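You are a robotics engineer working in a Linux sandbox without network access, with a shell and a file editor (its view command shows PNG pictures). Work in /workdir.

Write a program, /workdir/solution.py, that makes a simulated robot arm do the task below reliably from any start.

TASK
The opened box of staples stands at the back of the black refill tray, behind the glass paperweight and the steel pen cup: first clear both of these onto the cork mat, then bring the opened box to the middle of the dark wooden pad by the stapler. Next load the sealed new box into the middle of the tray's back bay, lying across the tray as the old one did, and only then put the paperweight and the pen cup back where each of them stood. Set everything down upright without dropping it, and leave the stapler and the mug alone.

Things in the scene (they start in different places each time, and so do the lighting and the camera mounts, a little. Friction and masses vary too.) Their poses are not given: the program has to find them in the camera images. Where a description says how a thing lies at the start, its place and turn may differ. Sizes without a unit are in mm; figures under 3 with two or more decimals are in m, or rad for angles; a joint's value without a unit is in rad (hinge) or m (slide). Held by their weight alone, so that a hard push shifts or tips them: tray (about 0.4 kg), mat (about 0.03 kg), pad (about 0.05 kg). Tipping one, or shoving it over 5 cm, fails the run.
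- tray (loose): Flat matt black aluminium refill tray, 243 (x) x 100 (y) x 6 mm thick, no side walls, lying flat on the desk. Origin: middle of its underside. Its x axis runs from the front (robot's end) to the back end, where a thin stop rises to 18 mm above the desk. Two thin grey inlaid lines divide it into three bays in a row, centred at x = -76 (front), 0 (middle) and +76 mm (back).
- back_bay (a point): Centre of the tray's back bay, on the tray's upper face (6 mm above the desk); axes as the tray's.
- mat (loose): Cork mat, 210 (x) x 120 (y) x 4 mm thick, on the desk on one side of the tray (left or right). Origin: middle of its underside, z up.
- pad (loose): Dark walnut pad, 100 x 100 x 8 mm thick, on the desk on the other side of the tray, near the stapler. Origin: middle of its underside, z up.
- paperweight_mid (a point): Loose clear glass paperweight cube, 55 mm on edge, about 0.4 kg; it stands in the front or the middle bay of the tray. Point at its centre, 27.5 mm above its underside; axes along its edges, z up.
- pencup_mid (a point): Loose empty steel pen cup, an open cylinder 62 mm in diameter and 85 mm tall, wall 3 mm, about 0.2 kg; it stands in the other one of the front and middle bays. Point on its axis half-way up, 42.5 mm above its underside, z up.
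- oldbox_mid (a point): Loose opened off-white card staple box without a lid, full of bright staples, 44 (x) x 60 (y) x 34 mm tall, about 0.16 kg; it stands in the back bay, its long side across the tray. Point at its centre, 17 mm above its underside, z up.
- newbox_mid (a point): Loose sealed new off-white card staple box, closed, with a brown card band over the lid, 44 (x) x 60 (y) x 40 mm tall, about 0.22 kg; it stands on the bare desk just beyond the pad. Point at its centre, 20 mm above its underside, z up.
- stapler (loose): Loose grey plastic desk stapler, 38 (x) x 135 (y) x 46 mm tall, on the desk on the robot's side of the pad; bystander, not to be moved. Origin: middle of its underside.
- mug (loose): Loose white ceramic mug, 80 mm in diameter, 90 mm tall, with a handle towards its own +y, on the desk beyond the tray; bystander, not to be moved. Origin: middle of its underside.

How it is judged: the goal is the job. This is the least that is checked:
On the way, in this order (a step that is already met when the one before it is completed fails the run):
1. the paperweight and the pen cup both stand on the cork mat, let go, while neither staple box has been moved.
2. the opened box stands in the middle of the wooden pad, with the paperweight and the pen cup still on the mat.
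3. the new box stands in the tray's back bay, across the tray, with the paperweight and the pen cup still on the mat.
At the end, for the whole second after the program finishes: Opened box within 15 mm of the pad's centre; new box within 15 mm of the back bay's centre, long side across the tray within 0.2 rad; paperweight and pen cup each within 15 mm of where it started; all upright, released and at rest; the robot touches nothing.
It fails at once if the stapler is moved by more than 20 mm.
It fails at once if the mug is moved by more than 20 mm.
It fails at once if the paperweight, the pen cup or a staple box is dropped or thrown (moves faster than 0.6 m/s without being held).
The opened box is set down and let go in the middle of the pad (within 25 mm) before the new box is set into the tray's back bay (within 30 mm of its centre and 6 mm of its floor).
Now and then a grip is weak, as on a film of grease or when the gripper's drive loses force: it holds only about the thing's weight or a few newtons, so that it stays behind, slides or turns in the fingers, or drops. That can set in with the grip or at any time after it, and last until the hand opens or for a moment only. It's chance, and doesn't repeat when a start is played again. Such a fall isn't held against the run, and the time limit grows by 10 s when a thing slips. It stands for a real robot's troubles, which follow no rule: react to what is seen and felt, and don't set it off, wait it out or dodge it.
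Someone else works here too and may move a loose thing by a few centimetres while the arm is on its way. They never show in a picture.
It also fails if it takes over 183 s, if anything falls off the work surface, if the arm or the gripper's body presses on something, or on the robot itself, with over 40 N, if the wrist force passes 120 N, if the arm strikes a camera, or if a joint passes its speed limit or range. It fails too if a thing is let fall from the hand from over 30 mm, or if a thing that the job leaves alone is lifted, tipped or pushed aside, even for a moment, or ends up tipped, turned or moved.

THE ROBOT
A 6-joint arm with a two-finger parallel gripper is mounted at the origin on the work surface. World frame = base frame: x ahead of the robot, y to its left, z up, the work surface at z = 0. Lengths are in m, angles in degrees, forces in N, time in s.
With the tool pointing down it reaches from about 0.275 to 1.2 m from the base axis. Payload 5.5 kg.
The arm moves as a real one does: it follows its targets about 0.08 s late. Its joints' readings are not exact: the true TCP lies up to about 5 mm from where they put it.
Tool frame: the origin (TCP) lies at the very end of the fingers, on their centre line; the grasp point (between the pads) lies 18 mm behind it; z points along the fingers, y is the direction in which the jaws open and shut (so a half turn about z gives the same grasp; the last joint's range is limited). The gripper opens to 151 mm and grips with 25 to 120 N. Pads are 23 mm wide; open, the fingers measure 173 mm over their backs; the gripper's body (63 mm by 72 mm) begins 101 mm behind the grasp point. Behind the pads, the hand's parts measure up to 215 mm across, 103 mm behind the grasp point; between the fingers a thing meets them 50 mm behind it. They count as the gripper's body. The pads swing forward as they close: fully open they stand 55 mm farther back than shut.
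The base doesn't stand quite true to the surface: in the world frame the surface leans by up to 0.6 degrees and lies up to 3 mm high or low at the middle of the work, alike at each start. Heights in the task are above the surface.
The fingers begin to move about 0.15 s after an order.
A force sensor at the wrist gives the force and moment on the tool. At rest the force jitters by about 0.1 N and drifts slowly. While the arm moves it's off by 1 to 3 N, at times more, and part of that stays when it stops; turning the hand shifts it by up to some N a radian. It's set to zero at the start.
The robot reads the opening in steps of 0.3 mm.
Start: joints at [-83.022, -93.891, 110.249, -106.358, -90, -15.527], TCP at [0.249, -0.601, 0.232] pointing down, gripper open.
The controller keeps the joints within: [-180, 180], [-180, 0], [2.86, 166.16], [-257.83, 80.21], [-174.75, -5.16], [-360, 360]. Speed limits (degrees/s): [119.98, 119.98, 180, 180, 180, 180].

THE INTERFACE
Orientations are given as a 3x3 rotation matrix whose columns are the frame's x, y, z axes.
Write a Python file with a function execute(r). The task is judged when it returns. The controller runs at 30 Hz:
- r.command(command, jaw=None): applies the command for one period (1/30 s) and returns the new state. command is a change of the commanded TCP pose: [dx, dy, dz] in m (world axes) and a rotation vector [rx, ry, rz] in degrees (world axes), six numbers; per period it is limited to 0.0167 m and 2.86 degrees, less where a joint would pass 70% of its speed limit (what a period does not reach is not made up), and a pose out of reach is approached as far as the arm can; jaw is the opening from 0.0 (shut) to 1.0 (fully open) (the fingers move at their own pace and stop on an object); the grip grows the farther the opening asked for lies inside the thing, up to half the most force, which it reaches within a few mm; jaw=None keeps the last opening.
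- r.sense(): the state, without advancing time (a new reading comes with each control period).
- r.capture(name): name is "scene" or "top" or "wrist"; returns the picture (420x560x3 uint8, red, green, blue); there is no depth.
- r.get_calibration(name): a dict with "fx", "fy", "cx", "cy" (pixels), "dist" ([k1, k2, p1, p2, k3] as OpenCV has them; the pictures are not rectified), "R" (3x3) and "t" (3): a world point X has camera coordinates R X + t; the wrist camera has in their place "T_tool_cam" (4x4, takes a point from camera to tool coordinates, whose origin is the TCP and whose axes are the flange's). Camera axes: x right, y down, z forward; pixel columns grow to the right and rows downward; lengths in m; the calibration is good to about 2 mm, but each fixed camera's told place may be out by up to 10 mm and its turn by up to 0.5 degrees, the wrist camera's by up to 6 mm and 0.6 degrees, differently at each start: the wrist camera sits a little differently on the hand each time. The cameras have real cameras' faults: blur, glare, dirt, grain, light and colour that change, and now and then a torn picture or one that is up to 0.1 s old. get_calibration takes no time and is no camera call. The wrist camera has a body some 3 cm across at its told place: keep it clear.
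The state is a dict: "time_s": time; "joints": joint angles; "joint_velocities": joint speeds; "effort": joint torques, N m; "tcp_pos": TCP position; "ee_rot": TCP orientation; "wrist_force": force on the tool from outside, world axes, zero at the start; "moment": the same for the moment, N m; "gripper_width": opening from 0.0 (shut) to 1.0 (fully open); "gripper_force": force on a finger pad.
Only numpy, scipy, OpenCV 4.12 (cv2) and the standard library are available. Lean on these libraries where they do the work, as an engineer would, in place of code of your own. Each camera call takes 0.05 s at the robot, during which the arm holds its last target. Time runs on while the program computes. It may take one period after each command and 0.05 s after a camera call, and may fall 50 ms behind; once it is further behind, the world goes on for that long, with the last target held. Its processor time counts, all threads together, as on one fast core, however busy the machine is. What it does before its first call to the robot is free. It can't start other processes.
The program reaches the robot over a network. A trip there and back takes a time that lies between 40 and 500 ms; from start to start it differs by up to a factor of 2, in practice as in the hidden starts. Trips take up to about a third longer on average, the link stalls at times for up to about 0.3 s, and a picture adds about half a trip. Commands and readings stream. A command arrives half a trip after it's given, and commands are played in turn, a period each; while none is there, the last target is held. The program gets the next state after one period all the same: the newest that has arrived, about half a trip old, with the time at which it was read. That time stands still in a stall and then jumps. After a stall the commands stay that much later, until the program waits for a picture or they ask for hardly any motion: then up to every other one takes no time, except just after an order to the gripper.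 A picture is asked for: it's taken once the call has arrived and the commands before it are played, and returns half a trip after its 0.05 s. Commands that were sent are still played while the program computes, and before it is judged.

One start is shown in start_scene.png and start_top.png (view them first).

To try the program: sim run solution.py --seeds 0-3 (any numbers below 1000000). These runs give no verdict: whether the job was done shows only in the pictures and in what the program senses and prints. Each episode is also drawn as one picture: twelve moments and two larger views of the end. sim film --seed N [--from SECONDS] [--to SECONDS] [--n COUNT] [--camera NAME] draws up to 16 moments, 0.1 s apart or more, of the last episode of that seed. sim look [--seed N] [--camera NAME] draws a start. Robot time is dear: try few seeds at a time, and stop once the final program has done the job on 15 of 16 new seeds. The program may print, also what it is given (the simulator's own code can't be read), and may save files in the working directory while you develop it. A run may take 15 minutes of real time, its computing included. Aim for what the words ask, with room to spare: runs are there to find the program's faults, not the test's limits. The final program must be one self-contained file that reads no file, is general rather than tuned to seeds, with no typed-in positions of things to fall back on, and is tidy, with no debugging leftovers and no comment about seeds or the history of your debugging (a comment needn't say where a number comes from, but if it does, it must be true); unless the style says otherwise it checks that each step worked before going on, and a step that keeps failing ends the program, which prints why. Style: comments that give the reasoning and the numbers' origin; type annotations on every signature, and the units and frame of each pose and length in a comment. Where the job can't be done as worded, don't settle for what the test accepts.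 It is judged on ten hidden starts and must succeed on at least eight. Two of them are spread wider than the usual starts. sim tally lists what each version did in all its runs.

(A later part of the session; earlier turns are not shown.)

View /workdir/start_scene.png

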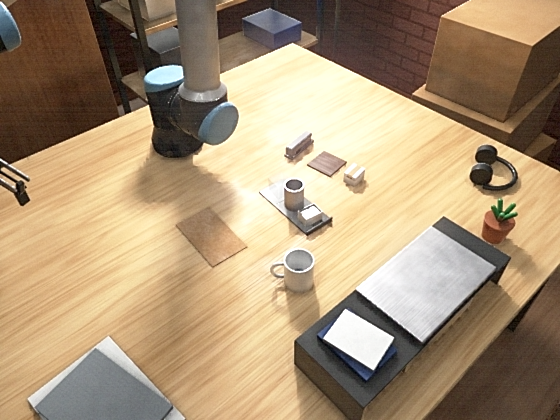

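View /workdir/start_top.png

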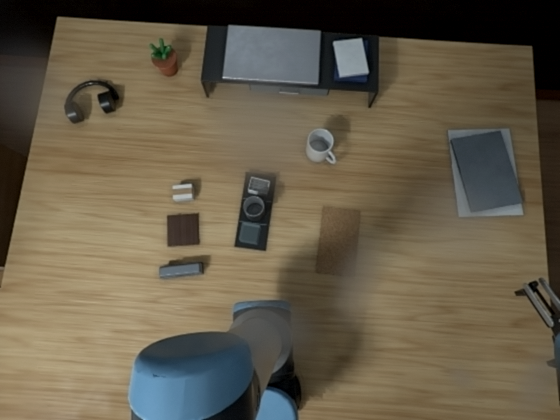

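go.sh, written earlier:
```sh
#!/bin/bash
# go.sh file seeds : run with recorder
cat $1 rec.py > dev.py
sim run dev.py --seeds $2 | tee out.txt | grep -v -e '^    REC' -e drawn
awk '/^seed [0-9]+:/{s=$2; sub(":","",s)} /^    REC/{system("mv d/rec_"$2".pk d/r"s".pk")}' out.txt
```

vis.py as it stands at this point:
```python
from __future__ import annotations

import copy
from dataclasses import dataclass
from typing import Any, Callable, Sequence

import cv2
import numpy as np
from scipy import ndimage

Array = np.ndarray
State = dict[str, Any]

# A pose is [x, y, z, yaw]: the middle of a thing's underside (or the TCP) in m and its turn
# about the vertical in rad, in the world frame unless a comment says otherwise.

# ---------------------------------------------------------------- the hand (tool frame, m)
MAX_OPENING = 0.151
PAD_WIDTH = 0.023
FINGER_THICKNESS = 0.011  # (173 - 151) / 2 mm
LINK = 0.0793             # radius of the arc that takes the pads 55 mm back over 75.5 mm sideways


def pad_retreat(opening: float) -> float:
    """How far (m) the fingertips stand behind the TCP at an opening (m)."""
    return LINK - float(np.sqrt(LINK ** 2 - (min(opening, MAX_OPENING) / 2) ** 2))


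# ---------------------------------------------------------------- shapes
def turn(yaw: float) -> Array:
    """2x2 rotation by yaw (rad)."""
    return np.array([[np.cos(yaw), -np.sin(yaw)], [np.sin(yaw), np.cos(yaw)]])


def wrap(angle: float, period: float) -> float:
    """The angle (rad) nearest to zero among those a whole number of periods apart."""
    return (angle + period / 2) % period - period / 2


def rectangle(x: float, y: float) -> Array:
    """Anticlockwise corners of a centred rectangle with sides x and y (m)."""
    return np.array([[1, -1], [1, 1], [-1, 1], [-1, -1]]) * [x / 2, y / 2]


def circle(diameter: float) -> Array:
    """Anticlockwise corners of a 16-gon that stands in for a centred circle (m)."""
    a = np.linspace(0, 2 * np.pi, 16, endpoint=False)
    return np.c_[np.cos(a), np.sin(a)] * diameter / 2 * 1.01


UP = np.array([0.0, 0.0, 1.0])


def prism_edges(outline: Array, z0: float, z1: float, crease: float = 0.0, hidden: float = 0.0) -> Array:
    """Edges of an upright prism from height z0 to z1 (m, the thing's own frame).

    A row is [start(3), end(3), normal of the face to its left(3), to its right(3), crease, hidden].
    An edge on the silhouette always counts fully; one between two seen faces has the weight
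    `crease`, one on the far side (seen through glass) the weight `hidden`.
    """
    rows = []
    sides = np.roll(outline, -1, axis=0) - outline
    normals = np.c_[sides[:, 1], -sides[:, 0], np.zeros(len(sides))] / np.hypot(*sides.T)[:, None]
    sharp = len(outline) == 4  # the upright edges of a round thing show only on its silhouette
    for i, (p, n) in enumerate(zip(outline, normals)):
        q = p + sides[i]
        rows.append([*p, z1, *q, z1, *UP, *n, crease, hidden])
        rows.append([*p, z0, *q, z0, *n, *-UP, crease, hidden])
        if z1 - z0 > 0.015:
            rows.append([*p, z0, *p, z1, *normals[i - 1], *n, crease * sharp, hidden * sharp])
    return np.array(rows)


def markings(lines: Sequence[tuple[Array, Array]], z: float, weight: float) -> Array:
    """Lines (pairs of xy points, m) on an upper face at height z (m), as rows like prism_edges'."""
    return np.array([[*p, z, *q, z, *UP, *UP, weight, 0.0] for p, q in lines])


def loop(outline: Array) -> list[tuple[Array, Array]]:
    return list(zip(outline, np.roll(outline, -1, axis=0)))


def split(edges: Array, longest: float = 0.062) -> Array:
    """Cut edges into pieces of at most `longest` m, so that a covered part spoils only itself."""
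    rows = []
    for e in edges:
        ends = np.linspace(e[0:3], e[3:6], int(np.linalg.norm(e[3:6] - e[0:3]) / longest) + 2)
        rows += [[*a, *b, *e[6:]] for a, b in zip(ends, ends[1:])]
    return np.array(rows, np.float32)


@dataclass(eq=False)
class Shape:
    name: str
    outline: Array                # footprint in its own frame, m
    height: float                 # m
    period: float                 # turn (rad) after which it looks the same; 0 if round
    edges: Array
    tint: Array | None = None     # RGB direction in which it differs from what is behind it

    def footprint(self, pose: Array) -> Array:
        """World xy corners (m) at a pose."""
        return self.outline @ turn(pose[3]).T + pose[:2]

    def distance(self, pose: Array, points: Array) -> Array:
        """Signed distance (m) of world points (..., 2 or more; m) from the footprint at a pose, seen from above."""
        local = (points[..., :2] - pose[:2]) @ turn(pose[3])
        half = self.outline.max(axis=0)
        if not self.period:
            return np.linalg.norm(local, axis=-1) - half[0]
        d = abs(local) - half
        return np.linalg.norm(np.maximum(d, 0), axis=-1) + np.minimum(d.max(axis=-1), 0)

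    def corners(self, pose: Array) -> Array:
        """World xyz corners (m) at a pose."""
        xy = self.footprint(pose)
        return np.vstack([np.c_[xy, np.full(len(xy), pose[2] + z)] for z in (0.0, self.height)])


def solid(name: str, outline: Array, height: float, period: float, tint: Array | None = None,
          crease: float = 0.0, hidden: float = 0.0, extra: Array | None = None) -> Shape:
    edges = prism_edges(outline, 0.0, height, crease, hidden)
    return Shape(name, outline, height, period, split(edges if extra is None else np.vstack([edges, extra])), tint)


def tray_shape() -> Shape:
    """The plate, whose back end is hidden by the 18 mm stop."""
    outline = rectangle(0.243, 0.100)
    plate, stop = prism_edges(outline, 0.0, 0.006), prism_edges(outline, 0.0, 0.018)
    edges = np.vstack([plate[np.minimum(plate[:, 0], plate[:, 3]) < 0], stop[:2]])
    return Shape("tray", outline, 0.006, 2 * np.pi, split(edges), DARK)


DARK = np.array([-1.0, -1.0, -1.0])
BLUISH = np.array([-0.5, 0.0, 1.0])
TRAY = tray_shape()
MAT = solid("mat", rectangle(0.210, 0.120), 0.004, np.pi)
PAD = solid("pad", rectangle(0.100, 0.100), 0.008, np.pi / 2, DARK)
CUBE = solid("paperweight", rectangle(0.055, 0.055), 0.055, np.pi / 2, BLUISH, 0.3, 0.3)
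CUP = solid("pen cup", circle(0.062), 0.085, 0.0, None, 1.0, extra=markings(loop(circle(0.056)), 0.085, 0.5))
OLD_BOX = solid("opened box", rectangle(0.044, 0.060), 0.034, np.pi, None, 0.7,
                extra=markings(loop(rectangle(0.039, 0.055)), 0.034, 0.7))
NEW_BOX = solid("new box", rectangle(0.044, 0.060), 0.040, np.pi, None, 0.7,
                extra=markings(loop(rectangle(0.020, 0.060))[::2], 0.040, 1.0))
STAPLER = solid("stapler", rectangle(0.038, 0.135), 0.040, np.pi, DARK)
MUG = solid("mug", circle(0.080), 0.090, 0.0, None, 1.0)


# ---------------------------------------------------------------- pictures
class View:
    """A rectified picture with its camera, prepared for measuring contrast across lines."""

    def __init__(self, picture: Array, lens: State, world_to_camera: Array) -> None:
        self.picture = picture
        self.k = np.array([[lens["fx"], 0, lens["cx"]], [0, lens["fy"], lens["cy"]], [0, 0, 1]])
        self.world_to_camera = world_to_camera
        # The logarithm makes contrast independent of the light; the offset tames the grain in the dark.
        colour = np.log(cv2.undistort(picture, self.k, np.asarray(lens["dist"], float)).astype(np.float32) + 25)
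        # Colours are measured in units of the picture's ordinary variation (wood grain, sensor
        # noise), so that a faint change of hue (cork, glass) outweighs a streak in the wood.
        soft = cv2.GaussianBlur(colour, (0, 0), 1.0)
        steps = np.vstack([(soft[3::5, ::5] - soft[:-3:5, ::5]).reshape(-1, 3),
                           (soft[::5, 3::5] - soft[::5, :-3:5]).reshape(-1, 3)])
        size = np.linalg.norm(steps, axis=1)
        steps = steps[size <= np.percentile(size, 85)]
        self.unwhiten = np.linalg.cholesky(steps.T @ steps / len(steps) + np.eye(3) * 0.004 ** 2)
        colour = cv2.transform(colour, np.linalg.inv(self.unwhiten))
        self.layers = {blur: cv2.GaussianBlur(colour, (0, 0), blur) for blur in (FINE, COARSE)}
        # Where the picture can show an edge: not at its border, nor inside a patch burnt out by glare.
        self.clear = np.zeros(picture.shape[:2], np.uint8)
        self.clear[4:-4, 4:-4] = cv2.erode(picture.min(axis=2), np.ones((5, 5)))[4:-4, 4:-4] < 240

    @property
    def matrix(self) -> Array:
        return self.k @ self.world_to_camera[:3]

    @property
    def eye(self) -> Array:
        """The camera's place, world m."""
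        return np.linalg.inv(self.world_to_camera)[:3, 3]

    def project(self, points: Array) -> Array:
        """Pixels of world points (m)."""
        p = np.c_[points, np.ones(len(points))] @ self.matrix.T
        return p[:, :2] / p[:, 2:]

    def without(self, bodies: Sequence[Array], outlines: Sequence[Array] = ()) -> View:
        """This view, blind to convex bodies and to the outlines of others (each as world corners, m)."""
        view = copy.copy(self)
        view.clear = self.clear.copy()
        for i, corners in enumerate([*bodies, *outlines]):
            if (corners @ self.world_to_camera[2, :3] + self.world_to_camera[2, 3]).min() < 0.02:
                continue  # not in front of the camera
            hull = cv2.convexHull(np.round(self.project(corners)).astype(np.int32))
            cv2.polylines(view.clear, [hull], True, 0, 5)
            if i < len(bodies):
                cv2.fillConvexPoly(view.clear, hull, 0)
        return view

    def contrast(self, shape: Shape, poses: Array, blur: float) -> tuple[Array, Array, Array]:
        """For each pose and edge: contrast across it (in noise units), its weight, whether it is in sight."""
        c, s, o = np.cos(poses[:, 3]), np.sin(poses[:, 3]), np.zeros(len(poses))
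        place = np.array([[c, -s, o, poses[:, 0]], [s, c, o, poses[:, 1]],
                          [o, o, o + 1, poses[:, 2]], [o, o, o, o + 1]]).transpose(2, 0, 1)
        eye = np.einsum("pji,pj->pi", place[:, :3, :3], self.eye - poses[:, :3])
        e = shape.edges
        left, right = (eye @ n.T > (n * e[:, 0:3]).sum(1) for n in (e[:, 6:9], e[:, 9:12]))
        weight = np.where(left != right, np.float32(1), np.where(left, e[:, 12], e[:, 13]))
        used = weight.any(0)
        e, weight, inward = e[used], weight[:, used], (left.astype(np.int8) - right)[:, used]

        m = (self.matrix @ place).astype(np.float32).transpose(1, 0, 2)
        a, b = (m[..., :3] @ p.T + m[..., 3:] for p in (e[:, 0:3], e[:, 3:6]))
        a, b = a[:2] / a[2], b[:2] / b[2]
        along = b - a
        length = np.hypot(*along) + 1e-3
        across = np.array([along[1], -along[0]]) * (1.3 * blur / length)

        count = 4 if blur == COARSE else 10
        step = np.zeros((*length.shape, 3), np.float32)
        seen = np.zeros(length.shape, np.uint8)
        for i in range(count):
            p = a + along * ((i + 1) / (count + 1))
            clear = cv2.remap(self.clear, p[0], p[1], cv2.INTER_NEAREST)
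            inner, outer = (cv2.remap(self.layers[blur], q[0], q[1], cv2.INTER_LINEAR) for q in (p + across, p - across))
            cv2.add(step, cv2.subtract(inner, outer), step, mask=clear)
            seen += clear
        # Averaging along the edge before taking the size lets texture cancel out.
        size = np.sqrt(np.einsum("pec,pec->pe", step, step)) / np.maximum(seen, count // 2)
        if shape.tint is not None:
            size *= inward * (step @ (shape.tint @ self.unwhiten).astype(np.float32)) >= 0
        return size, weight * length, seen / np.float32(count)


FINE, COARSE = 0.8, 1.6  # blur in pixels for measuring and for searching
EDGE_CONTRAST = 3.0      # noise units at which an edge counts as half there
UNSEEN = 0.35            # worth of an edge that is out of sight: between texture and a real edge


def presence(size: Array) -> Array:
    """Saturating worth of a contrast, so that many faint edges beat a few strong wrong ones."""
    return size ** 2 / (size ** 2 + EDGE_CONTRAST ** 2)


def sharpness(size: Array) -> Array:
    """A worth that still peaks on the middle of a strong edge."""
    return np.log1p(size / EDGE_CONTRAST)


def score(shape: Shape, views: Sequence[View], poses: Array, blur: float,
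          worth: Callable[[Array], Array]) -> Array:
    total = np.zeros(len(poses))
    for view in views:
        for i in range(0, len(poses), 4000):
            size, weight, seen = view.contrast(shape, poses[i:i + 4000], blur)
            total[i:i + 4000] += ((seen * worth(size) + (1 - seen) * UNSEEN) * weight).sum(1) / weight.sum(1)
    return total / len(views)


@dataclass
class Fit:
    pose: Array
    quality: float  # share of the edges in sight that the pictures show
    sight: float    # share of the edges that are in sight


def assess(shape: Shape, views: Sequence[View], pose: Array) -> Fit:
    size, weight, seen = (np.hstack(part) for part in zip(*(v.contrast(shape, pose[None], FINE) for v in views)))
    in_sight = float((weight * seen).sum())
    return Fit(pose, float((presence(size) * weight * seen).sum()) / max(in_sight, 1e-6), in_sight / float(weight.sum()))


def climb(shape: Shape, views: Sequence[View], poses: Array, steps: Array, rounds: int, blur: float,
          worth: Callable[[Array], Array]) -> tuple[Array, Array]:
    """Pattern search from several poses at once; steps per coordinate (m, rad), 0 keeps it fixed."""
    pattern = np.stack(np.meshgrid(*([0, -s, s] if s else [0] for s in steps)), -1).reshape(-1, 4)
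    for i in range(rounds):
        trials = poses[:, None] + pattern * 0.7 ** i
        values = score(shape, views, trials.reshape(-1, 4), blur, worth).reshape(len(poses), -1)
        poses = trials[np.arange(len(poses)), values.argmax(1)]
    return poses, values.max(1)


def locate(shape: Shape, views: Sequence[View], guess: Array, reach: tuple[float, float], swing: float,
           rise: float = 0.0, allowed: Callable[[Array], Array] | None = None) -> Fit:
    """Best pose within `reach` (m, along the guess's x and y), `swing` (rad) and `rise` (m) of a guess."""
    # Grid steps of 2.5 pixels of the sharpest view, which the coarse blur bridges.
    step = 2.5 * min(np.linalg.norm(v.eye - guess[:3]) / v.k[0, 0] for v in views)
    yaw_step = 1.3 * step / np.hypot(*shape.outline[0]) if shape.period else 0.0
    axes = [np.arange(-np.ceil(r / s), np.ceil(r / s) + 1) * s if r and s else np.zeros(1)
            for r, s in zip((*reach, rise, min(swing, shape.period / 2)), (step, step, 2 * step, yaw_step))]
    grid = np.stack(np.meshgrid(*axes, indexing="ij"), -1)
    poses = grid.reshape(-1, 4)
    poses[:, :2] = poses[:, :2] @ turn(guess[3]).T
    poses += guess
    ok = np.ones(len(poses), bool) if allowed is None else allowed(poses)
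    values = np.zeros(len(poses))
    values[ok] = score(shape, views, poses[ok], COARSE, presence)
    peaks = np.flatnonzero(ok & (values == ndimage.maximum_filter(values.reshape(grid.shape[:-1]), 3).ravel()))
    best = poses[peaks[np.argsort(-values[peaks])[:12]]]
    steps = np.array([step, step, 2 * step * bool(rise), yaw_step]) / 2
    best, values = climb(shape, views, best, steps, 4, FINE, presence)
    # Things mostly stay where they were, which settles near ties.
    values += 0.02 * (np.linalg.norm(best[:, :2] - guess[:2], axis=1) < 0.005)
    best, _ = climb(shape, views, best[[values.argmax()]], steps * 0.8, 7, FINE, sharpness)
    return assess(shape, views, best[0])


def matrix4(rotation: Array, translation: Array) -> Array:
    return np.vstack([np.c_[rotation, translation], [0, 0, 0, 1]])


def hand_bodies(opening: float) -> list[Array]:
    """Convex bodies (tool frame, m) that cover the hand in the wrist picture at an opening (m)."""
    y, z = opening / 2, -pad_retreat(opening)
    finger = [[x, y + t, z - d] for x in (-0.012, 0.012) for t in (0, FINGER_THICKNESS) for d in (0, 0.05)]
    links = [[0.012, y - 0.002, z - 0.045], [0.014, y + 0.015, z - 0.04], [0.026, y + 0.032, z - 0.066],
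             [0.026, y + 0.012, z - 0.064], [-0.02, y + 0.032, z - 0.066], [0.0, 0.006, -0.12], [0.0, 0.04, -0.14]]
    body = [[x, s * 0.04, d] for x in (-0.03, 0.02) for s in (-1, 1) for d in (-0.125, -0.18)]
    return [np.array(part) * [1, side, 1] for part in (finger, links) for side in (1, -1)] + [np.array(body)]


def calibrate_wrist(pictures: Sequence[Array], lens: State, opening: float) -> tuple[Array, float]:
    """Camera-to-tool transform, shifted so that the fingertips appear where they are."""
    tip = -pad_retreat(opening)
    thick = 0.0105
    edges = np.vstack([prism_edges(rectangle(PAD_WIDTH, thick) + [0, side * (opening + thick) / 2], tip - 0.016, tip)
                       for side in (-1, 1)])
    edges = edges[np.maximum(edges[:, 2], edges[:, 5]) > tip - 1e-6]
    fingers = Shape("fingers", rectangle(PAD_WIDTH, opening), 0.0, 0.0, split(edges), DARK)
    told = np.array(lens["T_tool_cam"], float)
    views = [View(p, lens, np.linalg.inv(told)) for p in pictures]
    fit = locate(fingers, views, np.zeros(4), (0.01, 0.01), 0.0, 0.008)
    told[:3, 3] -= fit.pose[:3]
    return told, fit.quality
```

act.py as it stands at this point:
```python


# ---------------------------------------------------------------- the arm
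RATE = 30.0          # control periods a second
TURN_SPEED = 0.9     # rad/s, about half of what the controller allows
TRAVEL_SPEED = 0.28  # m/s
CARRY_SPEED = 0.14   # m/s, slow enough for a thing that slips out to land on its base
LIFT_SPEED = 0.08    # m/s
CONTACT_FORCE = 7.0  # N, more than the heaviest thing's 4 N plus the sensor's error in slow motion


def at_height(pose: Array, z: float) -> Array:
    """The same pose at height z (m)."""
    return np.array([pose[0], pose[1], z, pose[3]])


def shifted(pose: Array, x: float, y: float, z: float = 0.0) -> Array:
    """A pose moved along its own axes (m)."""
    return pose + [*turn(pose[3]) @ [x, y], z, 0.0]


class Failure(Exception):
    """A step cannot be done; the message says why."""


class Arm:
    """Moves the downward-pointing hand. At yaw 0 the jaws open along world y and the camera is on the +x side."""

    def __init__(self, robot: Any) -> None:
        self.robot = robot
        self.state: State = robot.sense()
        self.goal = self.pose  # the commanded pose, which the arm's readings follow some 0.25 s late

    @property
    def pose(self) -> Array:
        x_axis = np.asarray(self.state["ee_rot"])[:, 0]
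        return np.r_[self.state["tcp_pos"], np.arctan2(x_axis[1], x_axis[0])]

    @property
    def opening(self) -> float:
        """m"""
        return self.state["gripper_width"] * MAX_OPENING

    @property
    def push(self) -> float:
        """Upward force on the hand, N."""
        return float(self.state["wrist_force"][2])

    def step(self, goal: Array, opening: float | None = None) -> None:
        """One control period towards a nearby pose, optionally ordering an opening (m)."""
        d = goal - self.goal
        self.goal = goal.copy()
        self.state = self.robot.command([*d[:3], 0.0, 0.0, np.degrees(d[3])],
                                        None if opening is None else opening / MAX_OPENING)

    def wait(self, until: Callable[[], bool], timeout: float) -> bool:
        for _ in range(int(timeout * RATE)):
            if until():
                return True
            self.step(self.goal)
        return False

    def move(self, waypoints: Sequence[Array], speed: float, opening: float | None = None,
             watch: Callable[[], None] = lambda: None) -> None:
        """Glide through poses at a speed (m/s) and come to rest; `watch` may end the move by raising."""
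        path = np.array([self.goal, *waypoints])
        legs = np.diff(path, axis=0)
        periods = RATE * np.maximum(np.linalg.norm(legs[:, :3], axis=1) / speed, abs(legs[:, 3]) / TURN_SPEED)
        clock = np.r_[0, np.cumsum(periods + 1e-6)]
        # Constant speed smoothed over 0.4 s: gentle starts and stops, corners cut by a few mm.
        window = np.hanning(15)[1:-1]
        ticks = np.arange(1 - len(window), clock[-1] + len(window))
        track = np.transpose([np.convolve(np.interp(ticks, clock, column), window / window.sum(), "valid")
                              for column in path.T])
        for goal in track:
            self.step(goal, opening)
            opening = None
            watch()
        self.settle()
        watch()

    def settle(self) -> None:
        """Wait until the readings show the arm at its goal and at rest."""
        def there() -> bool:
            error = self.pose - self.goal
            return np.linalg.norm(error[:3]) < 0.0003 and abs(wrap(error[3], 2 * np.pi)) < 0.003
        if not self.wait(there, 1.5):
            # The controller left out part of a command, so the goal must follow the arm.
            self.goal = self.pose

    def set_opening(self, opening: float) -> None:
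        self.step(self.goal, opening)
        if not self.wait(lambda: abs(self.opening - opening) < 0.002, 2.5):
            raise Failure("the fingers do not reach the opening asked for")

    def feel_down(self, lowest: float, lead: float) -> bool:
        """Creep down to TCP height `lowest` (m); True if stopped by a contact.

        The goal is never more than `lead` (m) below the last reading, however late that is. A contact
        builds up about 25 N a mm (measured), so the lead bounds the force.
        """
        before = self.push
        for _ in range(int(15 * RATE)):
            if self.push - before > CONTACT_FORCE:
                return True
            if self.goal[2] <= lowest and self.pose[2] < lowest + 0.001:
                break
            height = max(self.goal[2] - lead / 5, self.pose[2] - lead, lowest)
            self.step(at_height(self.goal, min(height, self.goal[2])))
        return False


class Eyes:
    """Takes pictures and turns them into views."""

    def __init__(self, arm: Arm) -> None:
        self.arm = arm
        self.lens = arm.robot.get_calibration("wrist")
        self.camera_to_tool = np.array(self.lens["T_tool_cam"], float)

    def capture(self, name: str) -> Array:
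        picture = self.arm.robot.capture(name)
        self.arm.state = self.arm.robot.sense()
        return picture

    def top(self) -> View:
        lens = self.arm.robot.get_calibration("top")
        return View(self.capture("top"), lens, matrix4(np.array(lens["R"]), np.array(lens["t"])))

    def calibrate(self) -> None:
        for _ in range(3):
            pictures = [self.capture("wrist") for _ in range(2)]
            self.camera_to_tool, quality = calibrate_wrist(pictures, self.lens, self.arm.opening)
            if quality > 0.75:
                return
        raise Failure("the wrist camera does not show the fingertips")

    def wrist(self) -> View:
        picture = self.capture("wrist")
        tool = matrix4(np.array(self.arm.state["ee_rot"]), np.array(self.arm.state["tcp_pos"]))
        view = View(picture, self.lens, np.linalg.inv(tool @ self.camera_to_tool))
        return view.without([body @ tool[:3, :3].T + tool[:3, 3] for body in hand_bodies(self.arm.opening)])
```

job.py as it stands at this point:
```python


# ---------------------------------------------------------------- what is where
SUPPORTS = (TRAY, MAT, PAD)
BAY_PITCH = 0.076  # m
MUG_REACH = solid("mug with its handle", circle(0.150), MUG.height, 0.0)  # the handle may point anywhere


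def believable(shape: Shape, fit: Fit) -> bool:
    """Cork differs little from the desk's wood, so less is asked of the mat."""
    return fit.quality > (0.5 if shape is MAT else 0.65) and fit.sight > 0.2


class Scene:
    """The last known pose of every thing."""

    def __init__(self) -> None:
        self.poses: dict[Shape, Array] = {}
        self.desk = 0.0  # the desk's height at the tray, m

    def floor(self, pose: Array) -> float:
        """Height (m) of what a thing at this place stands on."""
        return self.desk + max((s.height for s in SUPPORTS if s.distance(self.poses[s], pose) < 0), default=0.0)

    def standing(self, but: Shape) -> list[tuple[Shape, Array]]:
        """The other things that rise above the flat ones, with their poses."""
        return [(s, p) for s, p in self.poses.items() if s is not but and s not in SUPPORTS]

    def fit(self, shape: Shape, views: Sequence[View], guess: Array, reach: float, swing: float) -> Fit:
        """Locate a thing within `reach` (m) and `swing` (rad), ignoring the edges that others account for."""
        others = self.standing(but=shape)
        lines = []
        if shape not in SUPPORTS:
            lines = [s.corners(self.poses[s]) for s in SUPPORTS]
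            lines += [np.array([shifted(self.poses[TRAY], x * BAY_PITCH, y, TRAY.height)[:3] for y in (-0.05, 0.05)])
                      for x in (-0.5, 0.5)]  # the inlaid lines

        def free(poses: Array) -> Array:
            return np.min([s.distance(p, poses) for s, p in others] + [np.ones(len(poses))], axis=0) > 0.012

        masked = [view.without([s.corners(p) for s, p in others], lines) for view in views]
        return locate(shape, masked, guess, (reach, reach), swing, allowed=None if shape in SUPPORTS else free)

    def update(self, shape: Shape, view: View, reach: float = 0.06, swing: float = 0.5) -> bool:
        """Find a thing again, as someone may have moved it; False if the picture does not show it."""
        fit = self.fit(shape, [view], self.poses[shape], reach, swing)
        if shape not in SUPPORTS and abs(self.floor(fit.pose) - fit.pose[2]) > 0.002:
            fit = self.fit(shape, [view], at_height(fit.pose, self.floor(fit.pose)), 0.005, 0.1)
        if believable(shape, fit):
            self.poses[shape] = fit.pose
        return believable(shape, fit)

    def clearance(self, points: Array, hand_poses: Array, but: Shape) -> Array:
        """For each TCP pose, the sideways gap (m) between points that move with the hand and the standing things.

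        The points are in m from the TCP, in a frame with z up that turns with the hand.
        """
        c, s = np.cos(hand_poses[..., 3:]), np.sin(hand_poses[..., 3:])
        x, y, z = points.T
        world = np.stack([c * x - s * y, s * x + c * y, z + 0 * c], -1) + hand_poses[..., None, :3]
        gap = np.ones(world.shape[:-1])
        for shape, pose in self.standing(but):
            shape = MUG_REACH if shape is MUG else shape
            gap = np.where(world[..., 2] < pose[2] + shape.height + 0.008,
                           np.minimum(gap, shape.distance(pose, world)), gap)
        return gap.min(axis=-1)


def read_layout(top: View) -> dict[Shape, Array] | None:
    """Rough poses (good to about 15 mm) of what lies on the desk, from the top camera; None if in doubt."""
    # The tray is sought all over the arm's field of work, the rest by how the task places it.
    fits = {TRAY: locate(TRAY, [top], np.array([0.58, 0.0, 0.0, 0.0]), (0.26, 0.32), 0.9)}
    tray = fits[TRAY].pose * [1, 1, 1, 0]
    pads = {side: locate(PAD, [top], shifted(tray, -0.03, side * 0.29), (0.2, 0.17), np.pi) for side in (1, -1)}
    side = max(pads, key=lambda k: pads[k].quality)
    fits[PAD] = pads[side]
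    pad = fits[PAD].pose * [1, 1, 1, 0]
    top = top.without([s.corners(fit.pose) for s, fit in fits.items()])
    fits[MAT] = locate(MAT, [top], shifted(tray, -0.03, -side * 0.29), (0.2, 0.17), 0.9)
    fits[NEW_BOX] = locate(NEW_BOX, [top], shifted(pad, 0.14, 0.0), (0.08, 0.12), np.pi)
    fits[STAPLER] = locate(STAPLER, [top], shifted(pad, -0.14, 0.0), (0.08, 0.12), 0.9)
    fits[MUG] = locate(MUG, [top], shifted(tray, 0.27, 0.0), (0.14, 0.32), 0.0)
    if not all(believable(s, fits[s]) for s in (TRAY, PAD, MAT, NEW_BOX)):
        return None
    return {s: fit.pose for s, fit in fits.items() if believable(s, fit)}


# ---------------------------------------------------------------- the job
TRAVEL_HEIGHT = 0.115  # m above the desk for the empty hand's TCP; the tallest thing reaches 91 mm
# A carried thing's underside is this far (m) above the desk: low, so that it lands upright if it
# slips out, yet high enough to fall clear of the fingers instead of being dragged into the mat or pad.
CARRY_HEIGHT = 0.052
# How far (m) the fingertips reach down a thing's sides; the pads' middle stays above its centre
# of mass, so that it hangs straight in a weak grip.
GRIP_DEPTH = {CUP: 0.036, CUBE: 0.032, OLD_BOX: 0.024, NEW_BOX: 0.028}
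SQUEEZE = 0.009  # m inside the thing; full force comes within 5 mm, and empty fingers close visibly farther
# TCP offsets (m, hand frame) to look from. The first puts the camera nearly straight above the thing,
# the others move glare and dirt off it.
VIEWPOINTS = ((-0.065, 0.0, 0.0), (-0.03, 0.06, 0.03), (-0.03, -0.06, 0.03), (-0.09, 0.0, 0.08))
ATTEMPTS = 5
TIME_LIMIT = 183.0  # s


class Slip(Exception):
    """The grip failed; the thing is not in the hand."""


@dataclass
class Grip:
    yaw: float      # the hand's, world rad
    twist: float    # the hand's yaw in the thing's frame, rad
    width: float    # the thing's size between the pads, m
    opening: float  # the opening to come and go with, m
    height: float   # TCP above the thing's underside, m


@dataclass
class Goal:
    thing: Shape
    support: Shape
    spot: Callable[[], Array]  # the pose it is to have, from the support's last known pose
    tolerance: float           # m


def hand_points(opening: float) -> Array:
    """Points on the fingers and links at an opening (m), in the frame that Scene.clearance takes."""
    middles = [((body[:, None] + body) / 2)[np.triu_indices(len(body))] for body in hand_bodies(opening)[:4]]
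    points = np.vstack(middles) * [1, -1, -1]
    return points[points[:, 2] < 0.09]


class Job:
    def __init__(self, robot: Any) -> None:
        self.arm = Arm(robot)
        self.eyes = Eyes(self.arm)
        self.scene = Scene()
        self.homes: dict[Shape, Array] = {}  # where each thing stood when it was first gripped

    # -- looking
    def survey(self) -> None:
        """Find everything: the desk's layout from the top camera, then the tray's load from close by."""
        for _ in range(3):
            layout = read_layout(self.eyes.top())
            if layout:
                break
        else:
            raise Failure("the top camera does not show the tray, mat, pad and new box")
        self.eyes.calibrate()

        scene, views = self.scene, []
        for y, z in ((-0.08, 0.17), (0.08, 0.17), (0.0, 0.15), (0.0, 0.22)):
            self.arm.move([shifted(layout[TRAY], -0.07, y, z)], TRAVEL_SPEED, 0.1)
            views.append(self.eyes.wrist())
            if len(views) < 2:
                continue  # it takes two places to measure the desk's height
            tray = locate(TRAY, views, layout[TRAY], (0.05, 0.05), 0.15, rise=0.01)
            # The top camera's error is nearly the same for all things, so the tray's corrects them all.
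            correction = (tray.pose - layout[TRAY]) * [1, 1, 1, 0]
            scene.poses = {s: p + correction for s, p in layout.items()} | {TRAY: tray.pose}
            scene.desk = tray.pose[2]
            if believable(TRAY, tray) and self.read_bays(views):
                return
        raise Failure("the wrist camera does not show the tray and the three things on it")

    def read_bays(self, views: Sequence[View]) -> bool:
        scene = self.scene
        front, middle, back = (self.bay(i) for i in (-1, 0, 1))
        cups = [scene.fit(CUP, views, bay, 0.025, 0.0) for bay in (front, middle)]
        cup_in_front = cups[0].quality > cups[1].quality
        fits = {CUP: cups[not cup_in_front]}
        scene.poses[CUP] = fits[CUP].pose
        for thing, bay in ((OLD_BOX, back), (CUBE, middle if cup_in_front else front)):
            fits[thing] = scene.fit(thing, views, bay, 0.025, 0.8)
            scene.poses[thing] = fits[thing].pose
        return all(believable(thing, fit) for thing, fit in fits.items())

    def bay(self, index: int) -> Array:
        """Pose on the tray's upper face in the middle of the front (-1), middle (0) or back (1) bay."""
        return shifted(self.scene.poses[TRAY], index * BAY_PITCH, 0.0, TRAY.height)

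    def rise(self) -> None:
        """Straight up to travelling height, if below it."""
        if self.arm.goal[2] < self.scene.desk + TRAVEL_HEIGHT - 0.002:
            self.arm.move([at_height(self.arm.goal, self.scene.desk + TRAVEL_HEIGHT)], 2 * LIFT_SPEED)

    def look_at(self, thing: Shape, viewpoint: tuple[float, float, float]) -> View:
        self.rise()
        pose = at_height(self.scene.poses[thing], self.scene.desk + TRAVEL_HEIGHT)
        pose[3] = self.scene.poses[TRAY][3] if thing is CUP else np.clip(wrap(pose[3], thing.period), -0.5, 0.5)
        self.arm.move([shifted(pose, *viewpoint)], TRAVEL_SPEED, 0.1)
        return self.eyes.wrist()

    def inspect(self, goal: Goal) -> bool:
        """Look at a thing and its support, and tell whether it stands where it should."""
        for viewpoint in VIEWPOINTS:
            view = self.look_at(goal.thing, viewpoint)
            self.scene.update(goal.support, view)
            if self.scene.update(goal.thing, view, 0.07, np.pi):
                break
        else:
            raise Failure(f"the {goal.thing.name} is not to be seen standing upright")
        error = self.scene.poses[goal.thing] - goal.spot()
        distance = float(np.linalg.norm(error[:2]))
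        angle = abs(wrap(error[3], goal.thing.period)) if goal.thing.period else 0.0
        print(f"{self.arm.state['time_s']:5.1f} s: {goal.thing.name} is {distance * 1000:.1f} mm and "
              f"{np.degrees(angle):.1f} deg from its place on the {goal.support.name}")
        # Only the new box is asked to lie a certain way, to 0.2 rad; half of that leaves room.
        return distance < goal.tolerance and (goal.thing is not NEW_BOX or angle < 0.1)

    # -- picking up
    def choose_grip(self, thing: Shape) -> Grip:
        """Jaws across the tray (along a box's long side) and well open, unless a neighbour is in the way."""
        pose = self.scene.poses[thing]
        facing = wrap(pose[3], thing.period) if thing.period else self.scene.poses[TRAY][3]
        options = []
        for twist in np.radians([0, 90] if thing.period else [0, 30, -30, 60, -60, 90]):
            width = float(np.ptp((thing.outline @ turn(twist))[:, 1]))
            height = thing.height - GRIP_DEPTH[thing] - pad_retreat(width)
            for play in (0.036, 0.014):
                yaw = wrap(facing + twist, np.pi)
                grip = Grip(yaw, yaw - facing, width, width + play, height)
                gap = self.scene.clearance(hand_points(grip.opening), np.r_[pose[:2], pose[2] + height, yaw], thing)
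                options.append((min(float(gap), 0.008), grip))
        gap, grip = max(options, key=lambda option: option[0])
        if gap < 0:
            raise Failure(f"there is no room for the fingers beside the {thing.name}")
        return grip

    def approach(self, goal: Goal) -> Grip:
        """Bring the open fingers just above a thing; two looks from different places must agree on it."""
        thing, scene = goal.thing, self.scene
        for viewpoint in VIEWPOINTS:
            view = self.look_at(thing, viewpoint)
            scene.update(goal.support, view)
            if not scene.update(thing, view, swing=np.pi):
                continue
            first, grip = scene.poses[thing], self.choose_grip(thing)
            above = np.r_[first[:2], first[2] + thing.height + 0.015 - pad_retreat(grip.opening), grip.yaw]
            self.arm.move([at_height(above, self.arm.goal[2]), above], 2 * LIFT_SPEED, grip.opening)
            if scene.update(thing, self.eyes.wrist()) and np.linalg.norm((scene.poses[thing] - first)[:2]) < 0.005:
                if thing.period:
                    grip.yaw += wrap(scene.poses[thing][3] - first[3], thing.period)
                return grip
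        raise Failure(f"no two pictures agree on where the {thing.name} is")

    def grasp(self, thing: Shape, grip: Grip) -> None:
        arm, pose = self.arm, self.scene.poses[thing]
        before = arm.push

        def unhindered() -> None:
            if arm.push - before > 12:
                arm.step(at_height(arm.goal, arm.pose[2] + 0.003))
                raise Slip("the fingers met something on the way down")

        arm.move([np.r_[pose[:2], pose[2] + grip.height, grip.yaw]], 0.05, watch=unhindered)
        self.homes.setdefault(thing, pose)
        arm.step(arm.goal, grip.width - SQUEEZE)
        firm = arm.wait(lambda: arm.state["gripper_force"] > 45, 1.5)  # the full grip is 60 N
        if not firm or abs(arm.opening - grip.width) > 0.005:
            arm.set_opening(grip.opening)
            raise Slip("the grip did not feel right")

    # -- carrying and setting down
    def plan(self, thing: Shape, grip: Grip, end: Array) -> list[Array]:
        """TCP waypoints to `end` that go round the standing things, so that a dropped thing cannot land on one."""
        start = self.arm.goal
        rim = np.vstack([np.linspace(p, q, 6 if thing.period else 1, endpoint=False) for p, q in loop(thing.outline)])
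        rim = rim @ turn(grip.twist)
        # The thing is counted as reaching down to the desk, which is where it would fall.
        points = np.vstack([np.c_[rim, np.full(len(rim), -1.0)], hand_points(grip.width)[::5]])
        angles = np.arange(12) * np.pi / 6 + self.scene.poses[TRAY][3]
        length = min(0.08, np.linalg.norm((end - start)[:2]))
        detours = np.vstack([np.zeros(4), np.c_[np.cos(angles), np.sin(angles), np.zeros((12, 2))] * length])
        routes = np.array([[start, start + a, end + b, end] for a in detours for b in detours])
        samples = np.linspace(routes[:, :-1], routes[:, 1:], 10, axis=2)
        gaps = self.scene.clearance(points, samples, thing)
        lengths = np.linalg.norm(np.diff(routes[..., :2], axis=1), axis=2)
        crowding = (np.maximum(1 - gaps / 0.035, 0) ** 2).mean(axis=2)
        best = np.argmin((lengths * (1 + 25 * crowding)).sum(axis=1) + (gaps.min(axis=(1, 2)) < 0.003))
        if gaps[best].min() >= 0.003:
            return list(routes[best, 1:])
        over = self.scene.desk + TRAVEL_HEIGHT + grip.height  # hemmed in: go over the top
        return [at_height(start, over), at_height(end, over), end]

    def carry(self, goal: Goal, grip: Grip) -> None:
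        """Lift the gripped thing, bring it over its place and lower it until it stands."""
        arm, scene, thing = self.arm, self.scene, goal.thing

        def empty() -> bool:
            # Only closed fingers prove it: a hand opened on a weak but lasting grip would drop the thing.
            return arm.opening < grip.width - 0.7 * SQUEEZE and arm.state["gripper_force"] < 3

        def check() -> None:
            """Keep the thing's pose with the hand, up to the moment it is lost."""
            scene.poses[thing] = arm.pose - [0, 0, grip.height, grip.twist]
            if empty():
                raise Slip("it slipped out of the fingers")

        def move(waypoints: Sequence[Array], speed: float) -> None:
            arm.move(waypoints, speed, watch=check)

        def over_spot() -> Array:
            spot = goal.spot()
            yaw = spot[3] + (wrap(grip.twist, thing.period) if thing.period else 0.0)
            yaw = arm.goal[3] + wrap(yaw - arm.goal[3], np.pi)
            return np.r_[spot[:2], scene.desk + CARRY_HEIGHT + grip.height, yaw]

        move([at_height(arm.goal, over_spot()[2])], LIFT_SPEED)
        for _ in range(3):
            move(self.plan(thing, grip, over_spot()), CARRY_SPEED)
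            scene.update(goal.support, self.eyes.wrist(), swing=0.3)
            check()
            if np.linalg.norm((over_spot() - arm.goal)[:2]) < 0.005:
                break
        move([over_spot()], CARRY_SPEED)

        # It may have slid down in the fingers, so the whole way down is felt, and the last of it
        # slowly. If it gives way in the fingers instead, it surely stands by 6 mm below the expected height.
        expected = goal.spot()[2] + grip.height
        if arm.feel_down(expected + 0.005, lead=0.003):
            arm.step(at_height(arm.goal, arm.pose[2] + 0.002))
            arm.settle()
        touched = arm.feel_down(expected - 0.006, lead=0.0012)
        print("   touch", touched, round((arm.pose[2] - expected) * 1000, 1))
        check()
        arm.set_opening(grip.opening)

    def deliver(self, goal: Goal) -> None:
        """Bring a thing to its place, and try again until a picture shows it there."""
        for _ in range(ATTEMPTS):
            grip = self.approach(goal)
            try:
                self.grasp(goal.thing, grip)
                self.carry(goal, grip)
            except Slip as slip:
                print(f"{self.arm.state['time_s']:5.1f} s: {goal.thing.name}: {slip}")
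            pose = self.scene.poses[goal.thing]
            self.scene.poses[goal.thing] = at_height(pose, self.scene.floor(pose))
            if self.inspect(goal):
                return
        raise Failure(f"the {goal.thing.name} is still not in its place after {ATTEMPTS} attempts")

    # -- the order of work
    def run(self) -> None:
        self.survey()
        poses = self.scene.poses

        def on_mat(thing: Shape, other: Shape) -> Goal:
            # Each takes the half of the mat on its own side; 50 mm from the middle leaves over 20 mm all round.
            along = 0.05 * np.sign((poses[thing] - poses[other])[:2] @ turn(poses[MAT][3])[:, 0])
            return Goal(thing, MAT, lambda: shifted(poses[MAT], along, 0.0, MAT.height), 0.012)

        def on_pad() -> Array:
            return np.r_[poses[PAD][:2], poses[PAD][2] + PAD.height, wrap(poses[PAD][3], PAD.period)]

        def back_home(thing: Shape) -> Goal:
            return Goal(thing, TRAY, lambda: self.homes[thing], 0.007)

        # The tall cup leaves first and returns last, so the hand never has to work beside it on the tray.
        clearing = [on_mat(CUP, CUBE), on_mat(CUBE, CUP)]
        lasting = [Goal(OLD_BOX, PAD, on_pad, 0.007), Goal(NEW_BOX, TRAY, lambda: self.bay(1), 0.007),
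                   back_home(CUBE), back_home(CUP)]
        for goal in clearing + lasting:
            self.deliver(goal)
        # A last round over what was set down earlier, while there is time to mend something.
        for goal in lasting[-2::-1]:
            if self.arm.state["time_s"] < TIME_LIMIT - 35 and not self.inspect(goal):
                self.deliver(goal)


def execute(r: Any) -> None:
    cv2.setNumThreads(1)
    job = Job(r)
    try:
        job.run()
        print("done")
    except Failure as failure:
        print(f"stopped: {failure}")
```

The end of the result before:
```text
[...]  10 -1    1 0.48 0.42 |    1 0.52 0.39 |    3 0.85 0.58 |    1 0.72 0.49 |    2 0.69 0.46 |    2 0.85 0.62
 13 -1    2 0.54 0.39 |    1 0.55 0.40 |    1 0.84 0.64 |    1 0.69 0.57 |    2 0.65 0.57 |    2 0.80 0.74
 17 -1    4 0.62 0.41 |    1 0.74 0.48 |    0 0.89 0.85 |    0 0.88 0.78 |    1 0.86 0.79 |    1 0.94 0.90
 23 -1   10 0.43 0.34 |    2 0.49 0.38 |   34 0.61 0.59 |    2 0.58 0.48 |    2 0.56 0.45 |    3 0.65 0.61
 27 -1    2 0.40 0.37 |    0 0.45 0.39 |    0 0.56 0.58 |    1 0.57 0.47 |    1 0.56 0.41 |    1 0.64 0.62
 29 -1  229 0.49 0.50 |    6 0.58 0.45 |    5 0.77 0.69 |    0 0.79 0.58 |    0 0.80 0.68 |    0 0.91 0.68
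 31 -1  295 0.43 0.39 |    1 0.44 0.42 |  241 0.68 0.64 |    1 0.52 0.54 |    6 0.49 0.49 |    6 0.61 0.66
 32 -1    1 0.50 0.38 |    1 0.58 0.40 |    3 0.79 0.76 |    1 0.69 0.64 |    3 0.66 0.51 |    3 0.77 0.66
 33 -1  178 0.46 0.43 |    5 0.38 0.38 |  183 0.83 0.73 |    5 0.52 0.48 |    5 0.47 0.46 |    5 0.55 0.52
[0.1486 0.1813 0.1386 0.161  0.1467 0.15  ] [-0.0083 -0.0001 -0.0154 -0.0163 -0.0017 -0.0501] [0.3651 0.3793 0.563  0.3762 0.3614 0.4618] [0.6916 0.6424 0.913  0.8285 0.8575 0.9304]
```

```bash
cd /workdir; python3 - <<'E'
def rep(s,a,b):
    assert s.count(a)==1,a
    return s.replace(a,b)
s=open('vis.py').read()
s=rep(s,'''    tint: Array | None = None     # RGB direction in which it differs from what is behind it
''','''    tint: Array | None = None     # RGB direction in which it differs from what is behind it
    faint: bool = False           # little but that tint sets it off
''')
s=rep(s,'''        across = np.array([along[1], -along[0]]) * (1.3 * blur / length)

        count = 4 if blur == COARSE else 10
''','''        count = 4 if blur == COARSE else 10
        blur = COARSE if shape.faint else blur  # a faint edge needs more pixels to rise above the grain
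        across = np.array([along[1], -along[0]]) * (1.3 * blur / length)

''')
s=rep(s,'''        size = np.sqrt(np.einsum("pec,pec->pe", step, step)) / np.maximum(seen, count // 2)
        if shape.tint is not None:
            size *= inward * (step @ (shape.tint @ self.unwhiten).astype(np.float32)) >= 0
        return size, weight * length, seen / np.float32(count)
''','''        size = np.sqrt(np.einsum("pec,pec->pe", step, step))
        if shape.tint is not None:
            axis = (shape.tint @ self.unwhiten).astype(np.float32)
            tinted = inward * (step @ (axis / np.linalg.norm(axis)))
            # The tint alone is one noisy colour instead of three, so half the contrast means as much.
            size = (2 * tinted if shape.faint else size) * (tinted >= 0)
        return size / np.maximum(seen, count // 2), weight * length, seen / np.float32(count)
''')
s=rep(s,'''MAT = solid("mat", rectangle(0.210, 0.120), 0.004, np.pi)''','''MAT = replace(solid("mat", rectangle(0.210, 0.120), 0.004, np.pi, ORANGE), faint=True)''')
s=rep(s,'''BLUISH = np''','''ORANGE = np.array([1.0, 0.0, -1.0])
BLUISH = np''')
s=rep(s,'import dataclass','import dataclass, replace')
s=rep(s,'''    def without(self''','''    def corrected(self, error: Array) -> View:
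        """This view, for a camera that has shown things `error` (world m) from where they are."""
        view = copy.copy(self)
        view.world_to_camera = self.world_to_camera @ matrix4(np.eye(3), error)
        return view

    def without(self''')
s=rep(s,'''    sight: float    # share of the edges that are in sight
''','''    sight: float    # share of the edges that are in sight

    @property
    def value(self) -> float:
        """What `score` makes of this pose."""
        return self.quality * self.sight + UNSEEN * (1 - self.sight)
''')
s=rep(s,'''    best = poses[peaks[np.argsort(-values[peaks])[:12]]]
''','''    best = np.vstack([poses[peaks[np.argsort(-values[peaks])[:12]]], guess])
''')
open('vis.py','w').write(s)

s=open('act.py').read()
s=rep(s,'''    def top(self) -> View:
        lens = self.arm.robot.get_calibration("top")
        return View(self.capture("top"),''','''    def fixed(self, name: str) -> View:
        lens = self.arm.robot.get_calibration(name)
        return View(self.capture(name),''')
s=rep(s,'lead: float) -> bool:','lead: float, watch: Callable[[], None]) -> bool:')
s=rep(s,'''min(height, self.goal[2])))
''','''min(height, self.goal[2])))
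            watch()
''')
open('act.py','w').write(s)

s=open('job.py').read()
s=rep(s,'''(0.5 if shape is MAT else 0.65) and fit.sight > 0.2''','''(0.45 if shape is MAT else 0.65) and fit.sight > 0.1''')
a=s.index('    def fit(self');b=s.index('    def clearance')
s=s[:a]+'''    def masked(self, shape: Shape, views: Sequence[View]) -> list[View]:
        """The views, blind to the edges that other known things account for."""
        bodies = [s.corners(p) for s, p in self.standing(but=shape)]
        lines = [s.corners(p) for s, p in self.poses.items() if s in SUPPORTS and s is not shape]
        if shape is not TRAY:
            lines += [np.array([shifted(self.poses[TRAY], x * BAY_PITCH, y, TRAY.height)[:3] for y in (-0.05, 0.05)])
                      for x in (-0.5, 0.5)]  # the inlaid lines
        return [view.without(bodies, lines) for view in views]

    def fit(self, shape: Shape, views: Sequence[View], guess: Array, reach: float, swing: float) -> Fit:
        """Locate a thing within `reach` (m) and `swing` (rad) of a guess, but not inside another one."""
        rivals = [(s, p) for s, p in self.poses.items() if s is not shape and (s in SUPPORTS) == (shape in SUPPORTS)]

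        def free(poses: Array) -> Array:
            gaps = [s.distance(p, poses) for s, p in rivals] + [np.ones(len(poses))]
            return np.min(gaps, axis=0) > 0.6 * shape.outline.max(axis=0).min()

        return locate(shape, self.masked(shape, views), guess, (reach, reach), swing, allowed=free)

    def update(self, shape: Shape, view: View, reach: float = 0.06, swing: float = 0.5) -> bool:
        """Find a thing again, as someone may have moved it; False if the picture does not show it."""
        fit = self.fit(shape, [view], self.poses[shape], reach, swing)
        if shape in SUPPORTS:
            # These are often only partly in sight, so a new pose must be clearly the better one.
            old = assess(shape, self.masked(shape, [view]), self.poses[shape])
            fit = fit if fit.value > old.value + 0.03 else old
        elif abs(self.floor(fit.pose) - fit.pose[2]) > 0.002:
            fit = self.fit(shape, [view], at_height(fit.pose, self.floor(fit.pose)), 0.005, 0.1)
        shown = believable(shape, fit) and fit.sight > 0.25
        if shown:
            self.poses[shape] = fit.pose
        return shown

    def bay(self, index: int) -> Array:
        """Pose on the tray's upper face in the middle of the front (-1), middle (0) or back (1) bay."""
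        return shifted(self.poses[TRAY], index * BAY_PITCH, 0.0, TRAY.height)

    def take(self, shape: Shape, fit: Fit) -> bool:
        if believable(shape, fit):
            self.poses[shape] = fit.pose
        return shape in self.poses

    def read_bays(self, views: Sequence[View]) -> bool:
        """Find the three things on the tray; the cup shows best, so it tells which bay the paperweight has."""
        front, middle, back = (self.bay(i) for i in (-1, 0, 1))
        cups = [self.fit(CUP, views, bay, 0.025, 0.0) for bay in (front, middle)]
        cup_in_front = cups[0].quality > cups[1].quality
        return (self.take(CUP, cups[0] if cup_in_front else cups[1])
                and self.take(OLD_BOX, self.fit(OLD_BOX, views, back, 0.025, 0.8))
                and self.take(CUBE, self.fit(CUBE, views, middle if cup_in_front else front, 0.025, 0.8)))

    def read_desk(self, views: Sequence[View]) -> bool:
        """Find the rest, each in a wide window where the task puts it: beside the tray, or before or beyond the pad."""
        tray = self.poses[TRAY] * [1, 1, 1, 0]
        self.take(MUG, self.fit(MUG, views, shifted(tray, 0.3, 0.0), 0.28, 0.0))
        beside = {side: shifted(tray, -0.04, side * 0.27) for side in (1, -1)}
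        pads = {side: self.fit(PAD, views, guess, 0.15, np.pi) for side, guess in beside.items()}
        side = max(pads, key=lambda k: pads[k].value)
        if not self.take(PAD, pads[side]):
            return False
        pad = self.poses[PAD] * [1, 1, 1, 0]
        self.take(STAPLER, self.fit(STAPLER, views, shifted(pad, -0.14, 0.0), 0.08, 0.7))
        return (self.take(NEW_BOX, self.fit(NEW_BOX, views, shifted(pad, 0.14, 0.0), 0.08, np.pi))
                and self.take(MAT, self.fit(MAT, views, beside[-side], 0.15, 0.7)))

'''+s[b:]
a=s.index('def read_layout');b=s.index('# ---------------------------------------------------------------- the job')
s=s[:a]+s[b:]
a=s.index('    def survey');b=s.index('    def inspect')
s=s[:a]+'''    def survey(self) -> None:
        """Find the tray with a fixed camera, then everything with the wrist camera's help."""
        for name in ("top", "scene", "top"):
            overview = self.eyes.fixed(name)
            # The window is the arm's field of work in front of its base.
            rough = locate(TRAY, [overview], np.array([0.58, 0.0, 0.0, 0.0]), (0.26, 0.32), 0.9)
            if rough.quality > 0.8:
                break
        else:
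            raise Failure("neither fixed camera shows the tray")
        self.eyes.calibrate()

        scene, views = self.scene, []
        for y, z in ((-0.08, 0.17), (0.08, 0.17), (0.0, 0.26), (0.0, 0.15)):
            self.arm.move([shifted(rough.pose, -0.07, y, z)], TRAVEL_SPEED, LOOKING_OPENING)
            views.append(self.eyes.wrist())
            if len(views) < 2:
                continue  # it takes two places to measure the desk's height
            tray = locate(TRAY, views, rough.pose, (0.05, 0.05), 0.15, rise=0.01)
            scene.poses, scene.desk = {TRAY: tray.pose}, tray.pose[2]
            # The fixed camera's error is nearly the same for all things, so the tray's corrects them all.
            corrected = overview.corrected((rough.pose - tray.pose)[:3])
            if believable(TRAY, tray) and scene.read_bays(views) and scene.read_desk([corrected, *views]):
                return
        raise Failure("not all things were found, only: " + ", ".join(shape.name for shape in scene.poses))

    def look_at(self, thing: Shape, viewpoint: tuple[float, float, float]) -> View:
        """Rise to travelling height, go to a viewpoint over a thing and take a picture."""
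        arm, height = self.arm, self.scene.desk + TRAVEL_HEIGHT
        pose = at_height(self.scene.poses[thing], height)
        pose[3] = self.scene.poses[TRAY][3] if thing is CUP else np.clip(wrap(pose[3], thing.period), -0.5, 0.5)
        pose = shifted(pose, *viewpoint)
        pose[0] = max(pose[0], NEAREST_X)
        if arm.goal[2] < height - 0.002:
            arm.move([at_height(arm.goal, height)], 2 * LIFT_SPEED, rest=False)
        arm.move([pose], TRAVEL_SPEED, LOOKING_OPENING)
        return self.eyes.wrist()

'''+s[b:]
s=rep(s,'''ATTEMPTS = 5
''','''LOOKING_OPENING = 0.1  # m; keeps the fingers out of the picture's middle
NEAREST_X = 0.3  # m; viewpoints and the ways between them stay outside the arm's inner limit of 0.275
FIRM_GRIP = 40.0  # N on a pad; the full grip reads about 60
ATTEMPTS = 5
''')
s=rep(s,'''> 45, 1.5)  # the full grip is 60 N''','''> FIRM_GRIP, 1.5)''')
s=rep(s,'''        self.homes.setdefault(thing, pose)
''','')
s=rep(s,'''        before = arm.push

''','''        self.homes.setdefault(thing, pose)
        before = arm.push

''')
a=s.index('        move([at_height(arm.goal, over_spot');b=s.index('    def deliver')
s=s[:a]+'''        def set_down(expected: float) -> None:
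            # It may have slid down in the fingers, so the whole way down is felt, and the last of it slowly.
            # If it gives way in the fingers instead, it surely stands by 6 mm below the expected TCP height.
            if arm.feel_down(expected + 0.005, 0.003, check):
                arm.step(at_height(arm.goal, arm.pose[2] + 0.002))
                arm.settle()
            touched = arm.feel_down(expected - 0.006, 0.0012, check)
            print("   touch", touched, round((arm.pose[2] - expected) * 1000, 1))
            arm.set_opening(grip.opening)

        source_height = arm.goal[2]
        move([at_height(arm.goal, over_spot()[2])], LIFT_SPEED)
        if arm.state["gripper_force"] < FIRM_GRIP / 2:
            set_down(source_height)
            raise Slip("the grip went weak, so it was put back")
        for _ in range(3):
            move(self.plan(thing, grip, over_spot()), CARRY_SPEED)
            scene.update(goal.support, self.eyes.wrist(), swing=0.3)
            check()
            if np.linalg.norm((over_spot() - arm.goal)[:2]) < 0.002:
                break
        set_down(goal.spot()[2] + grip.height)

'''+s[b:]
s=rep(s,'lambda: self.bay(1)','lambda: self.scene.bay(1)')
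open('job.py','w').write(s)
s=open('act.py').read()
s=rep(s,'''watch: Callable[[], None] = lambda: None) -> None:
        """Glide through poses at a speed (m/s) and come to rest; `watch` may end the move by raising."""''','''watch: Callable[[], None] = lambda: None, rest: bool = True) -> None:
        """Glide through poses at a speed (m/s) and, with `rest`, wait for the arm; `watch` may stop it by raising."""''')
s=rep(s,'''        self.settle()
        watch()
''','''        if rest:
            self.settle()
            watch()
''')
open('act.py','w').write(s)
E
cat vis.py act.py job.py > e1.py; ./go.sh e1.py 23; ./go.sh e1.py 29;  ./go.sh e1.py 14
```

```text
seed 23: ran (32.47 s, 22.96 s of it while the program computed)
  peaks (forces smoothed over 0.04 s; joint_speed as a share of its limit): {'wrist_N': 2.19, 'joint_speed': 0.31}; upsets: ['mat was moved 27 mm at 3.1 s']
  printed:
    stopped: not all things were found, only: tray, pen cup, opened box, paperweight, pad, stapler, new box
1 run
seed 29: ran (101.9 s, 11.31 s of it while the program computed)
  peaks (forces smoothed over 0.04 s; joint_speed as a share of its limit): {'wrist_N': 22.5, 'joint_speed': 0.33}
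  printed:
       touch True 1.6
     29.0 s: pen cup is 1.1 mm and 0.0 deg from its place on the mat
       touch True 1.5
     54.2 s: paperweight is 1.0 mm and 0.7 deg from its place on the mat
       touch True -0.4
     73.6 s: opened box is 0.9 mm and 0.0 deg from its place on the pad
       touch True 1.4
     90.8 s: new box is 1.4 mm and 0.8 deg from its place on the tray
    stopped: no two pictures agree on where the paperweight is
1 run
seed 14: ran (133.05 s, 12.53 s of it while the program computed)
  peaks (forces smoothed over 0.04 s; joint_speed as a share of its limit): {'wrist_N': 18.63, 'joint_speed': 0.27}
  printed:
       touch True -0.4
     30.6 s: pen cup is 0.9 mm and 0.0 deg from its place on the mat
       touch True -0.6
     51.5 s: paperweight is 0.9 mm and 0.0 deg from its place on the mat
       touch True 1.4
     72.8 s: opened box is 1.8 mm and 1.1 deg from its place on the pad
       touch True -0.6
     89.5 s: new box is 0.8 mm and 0.0 deg from its place on the tray
       touch True 1.5
    109.0 s: paperweight is 0.6 mm and 0.4 deg from its place on the tray
       touch True 1.5
    126.4 s: pen cup is 0.4 mm and 0.0 deg from its place on the tray
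    127.8 s: paperweight is 0.6 mm and 0.7 deg from its place on the tray
    129.1 s: new box is 0.7 mm and 0.2 deg from its place on the tray
    131.3 s: opened box is 2.0 mm and 0.8 deg from its place on the pad
    done
1 run
```

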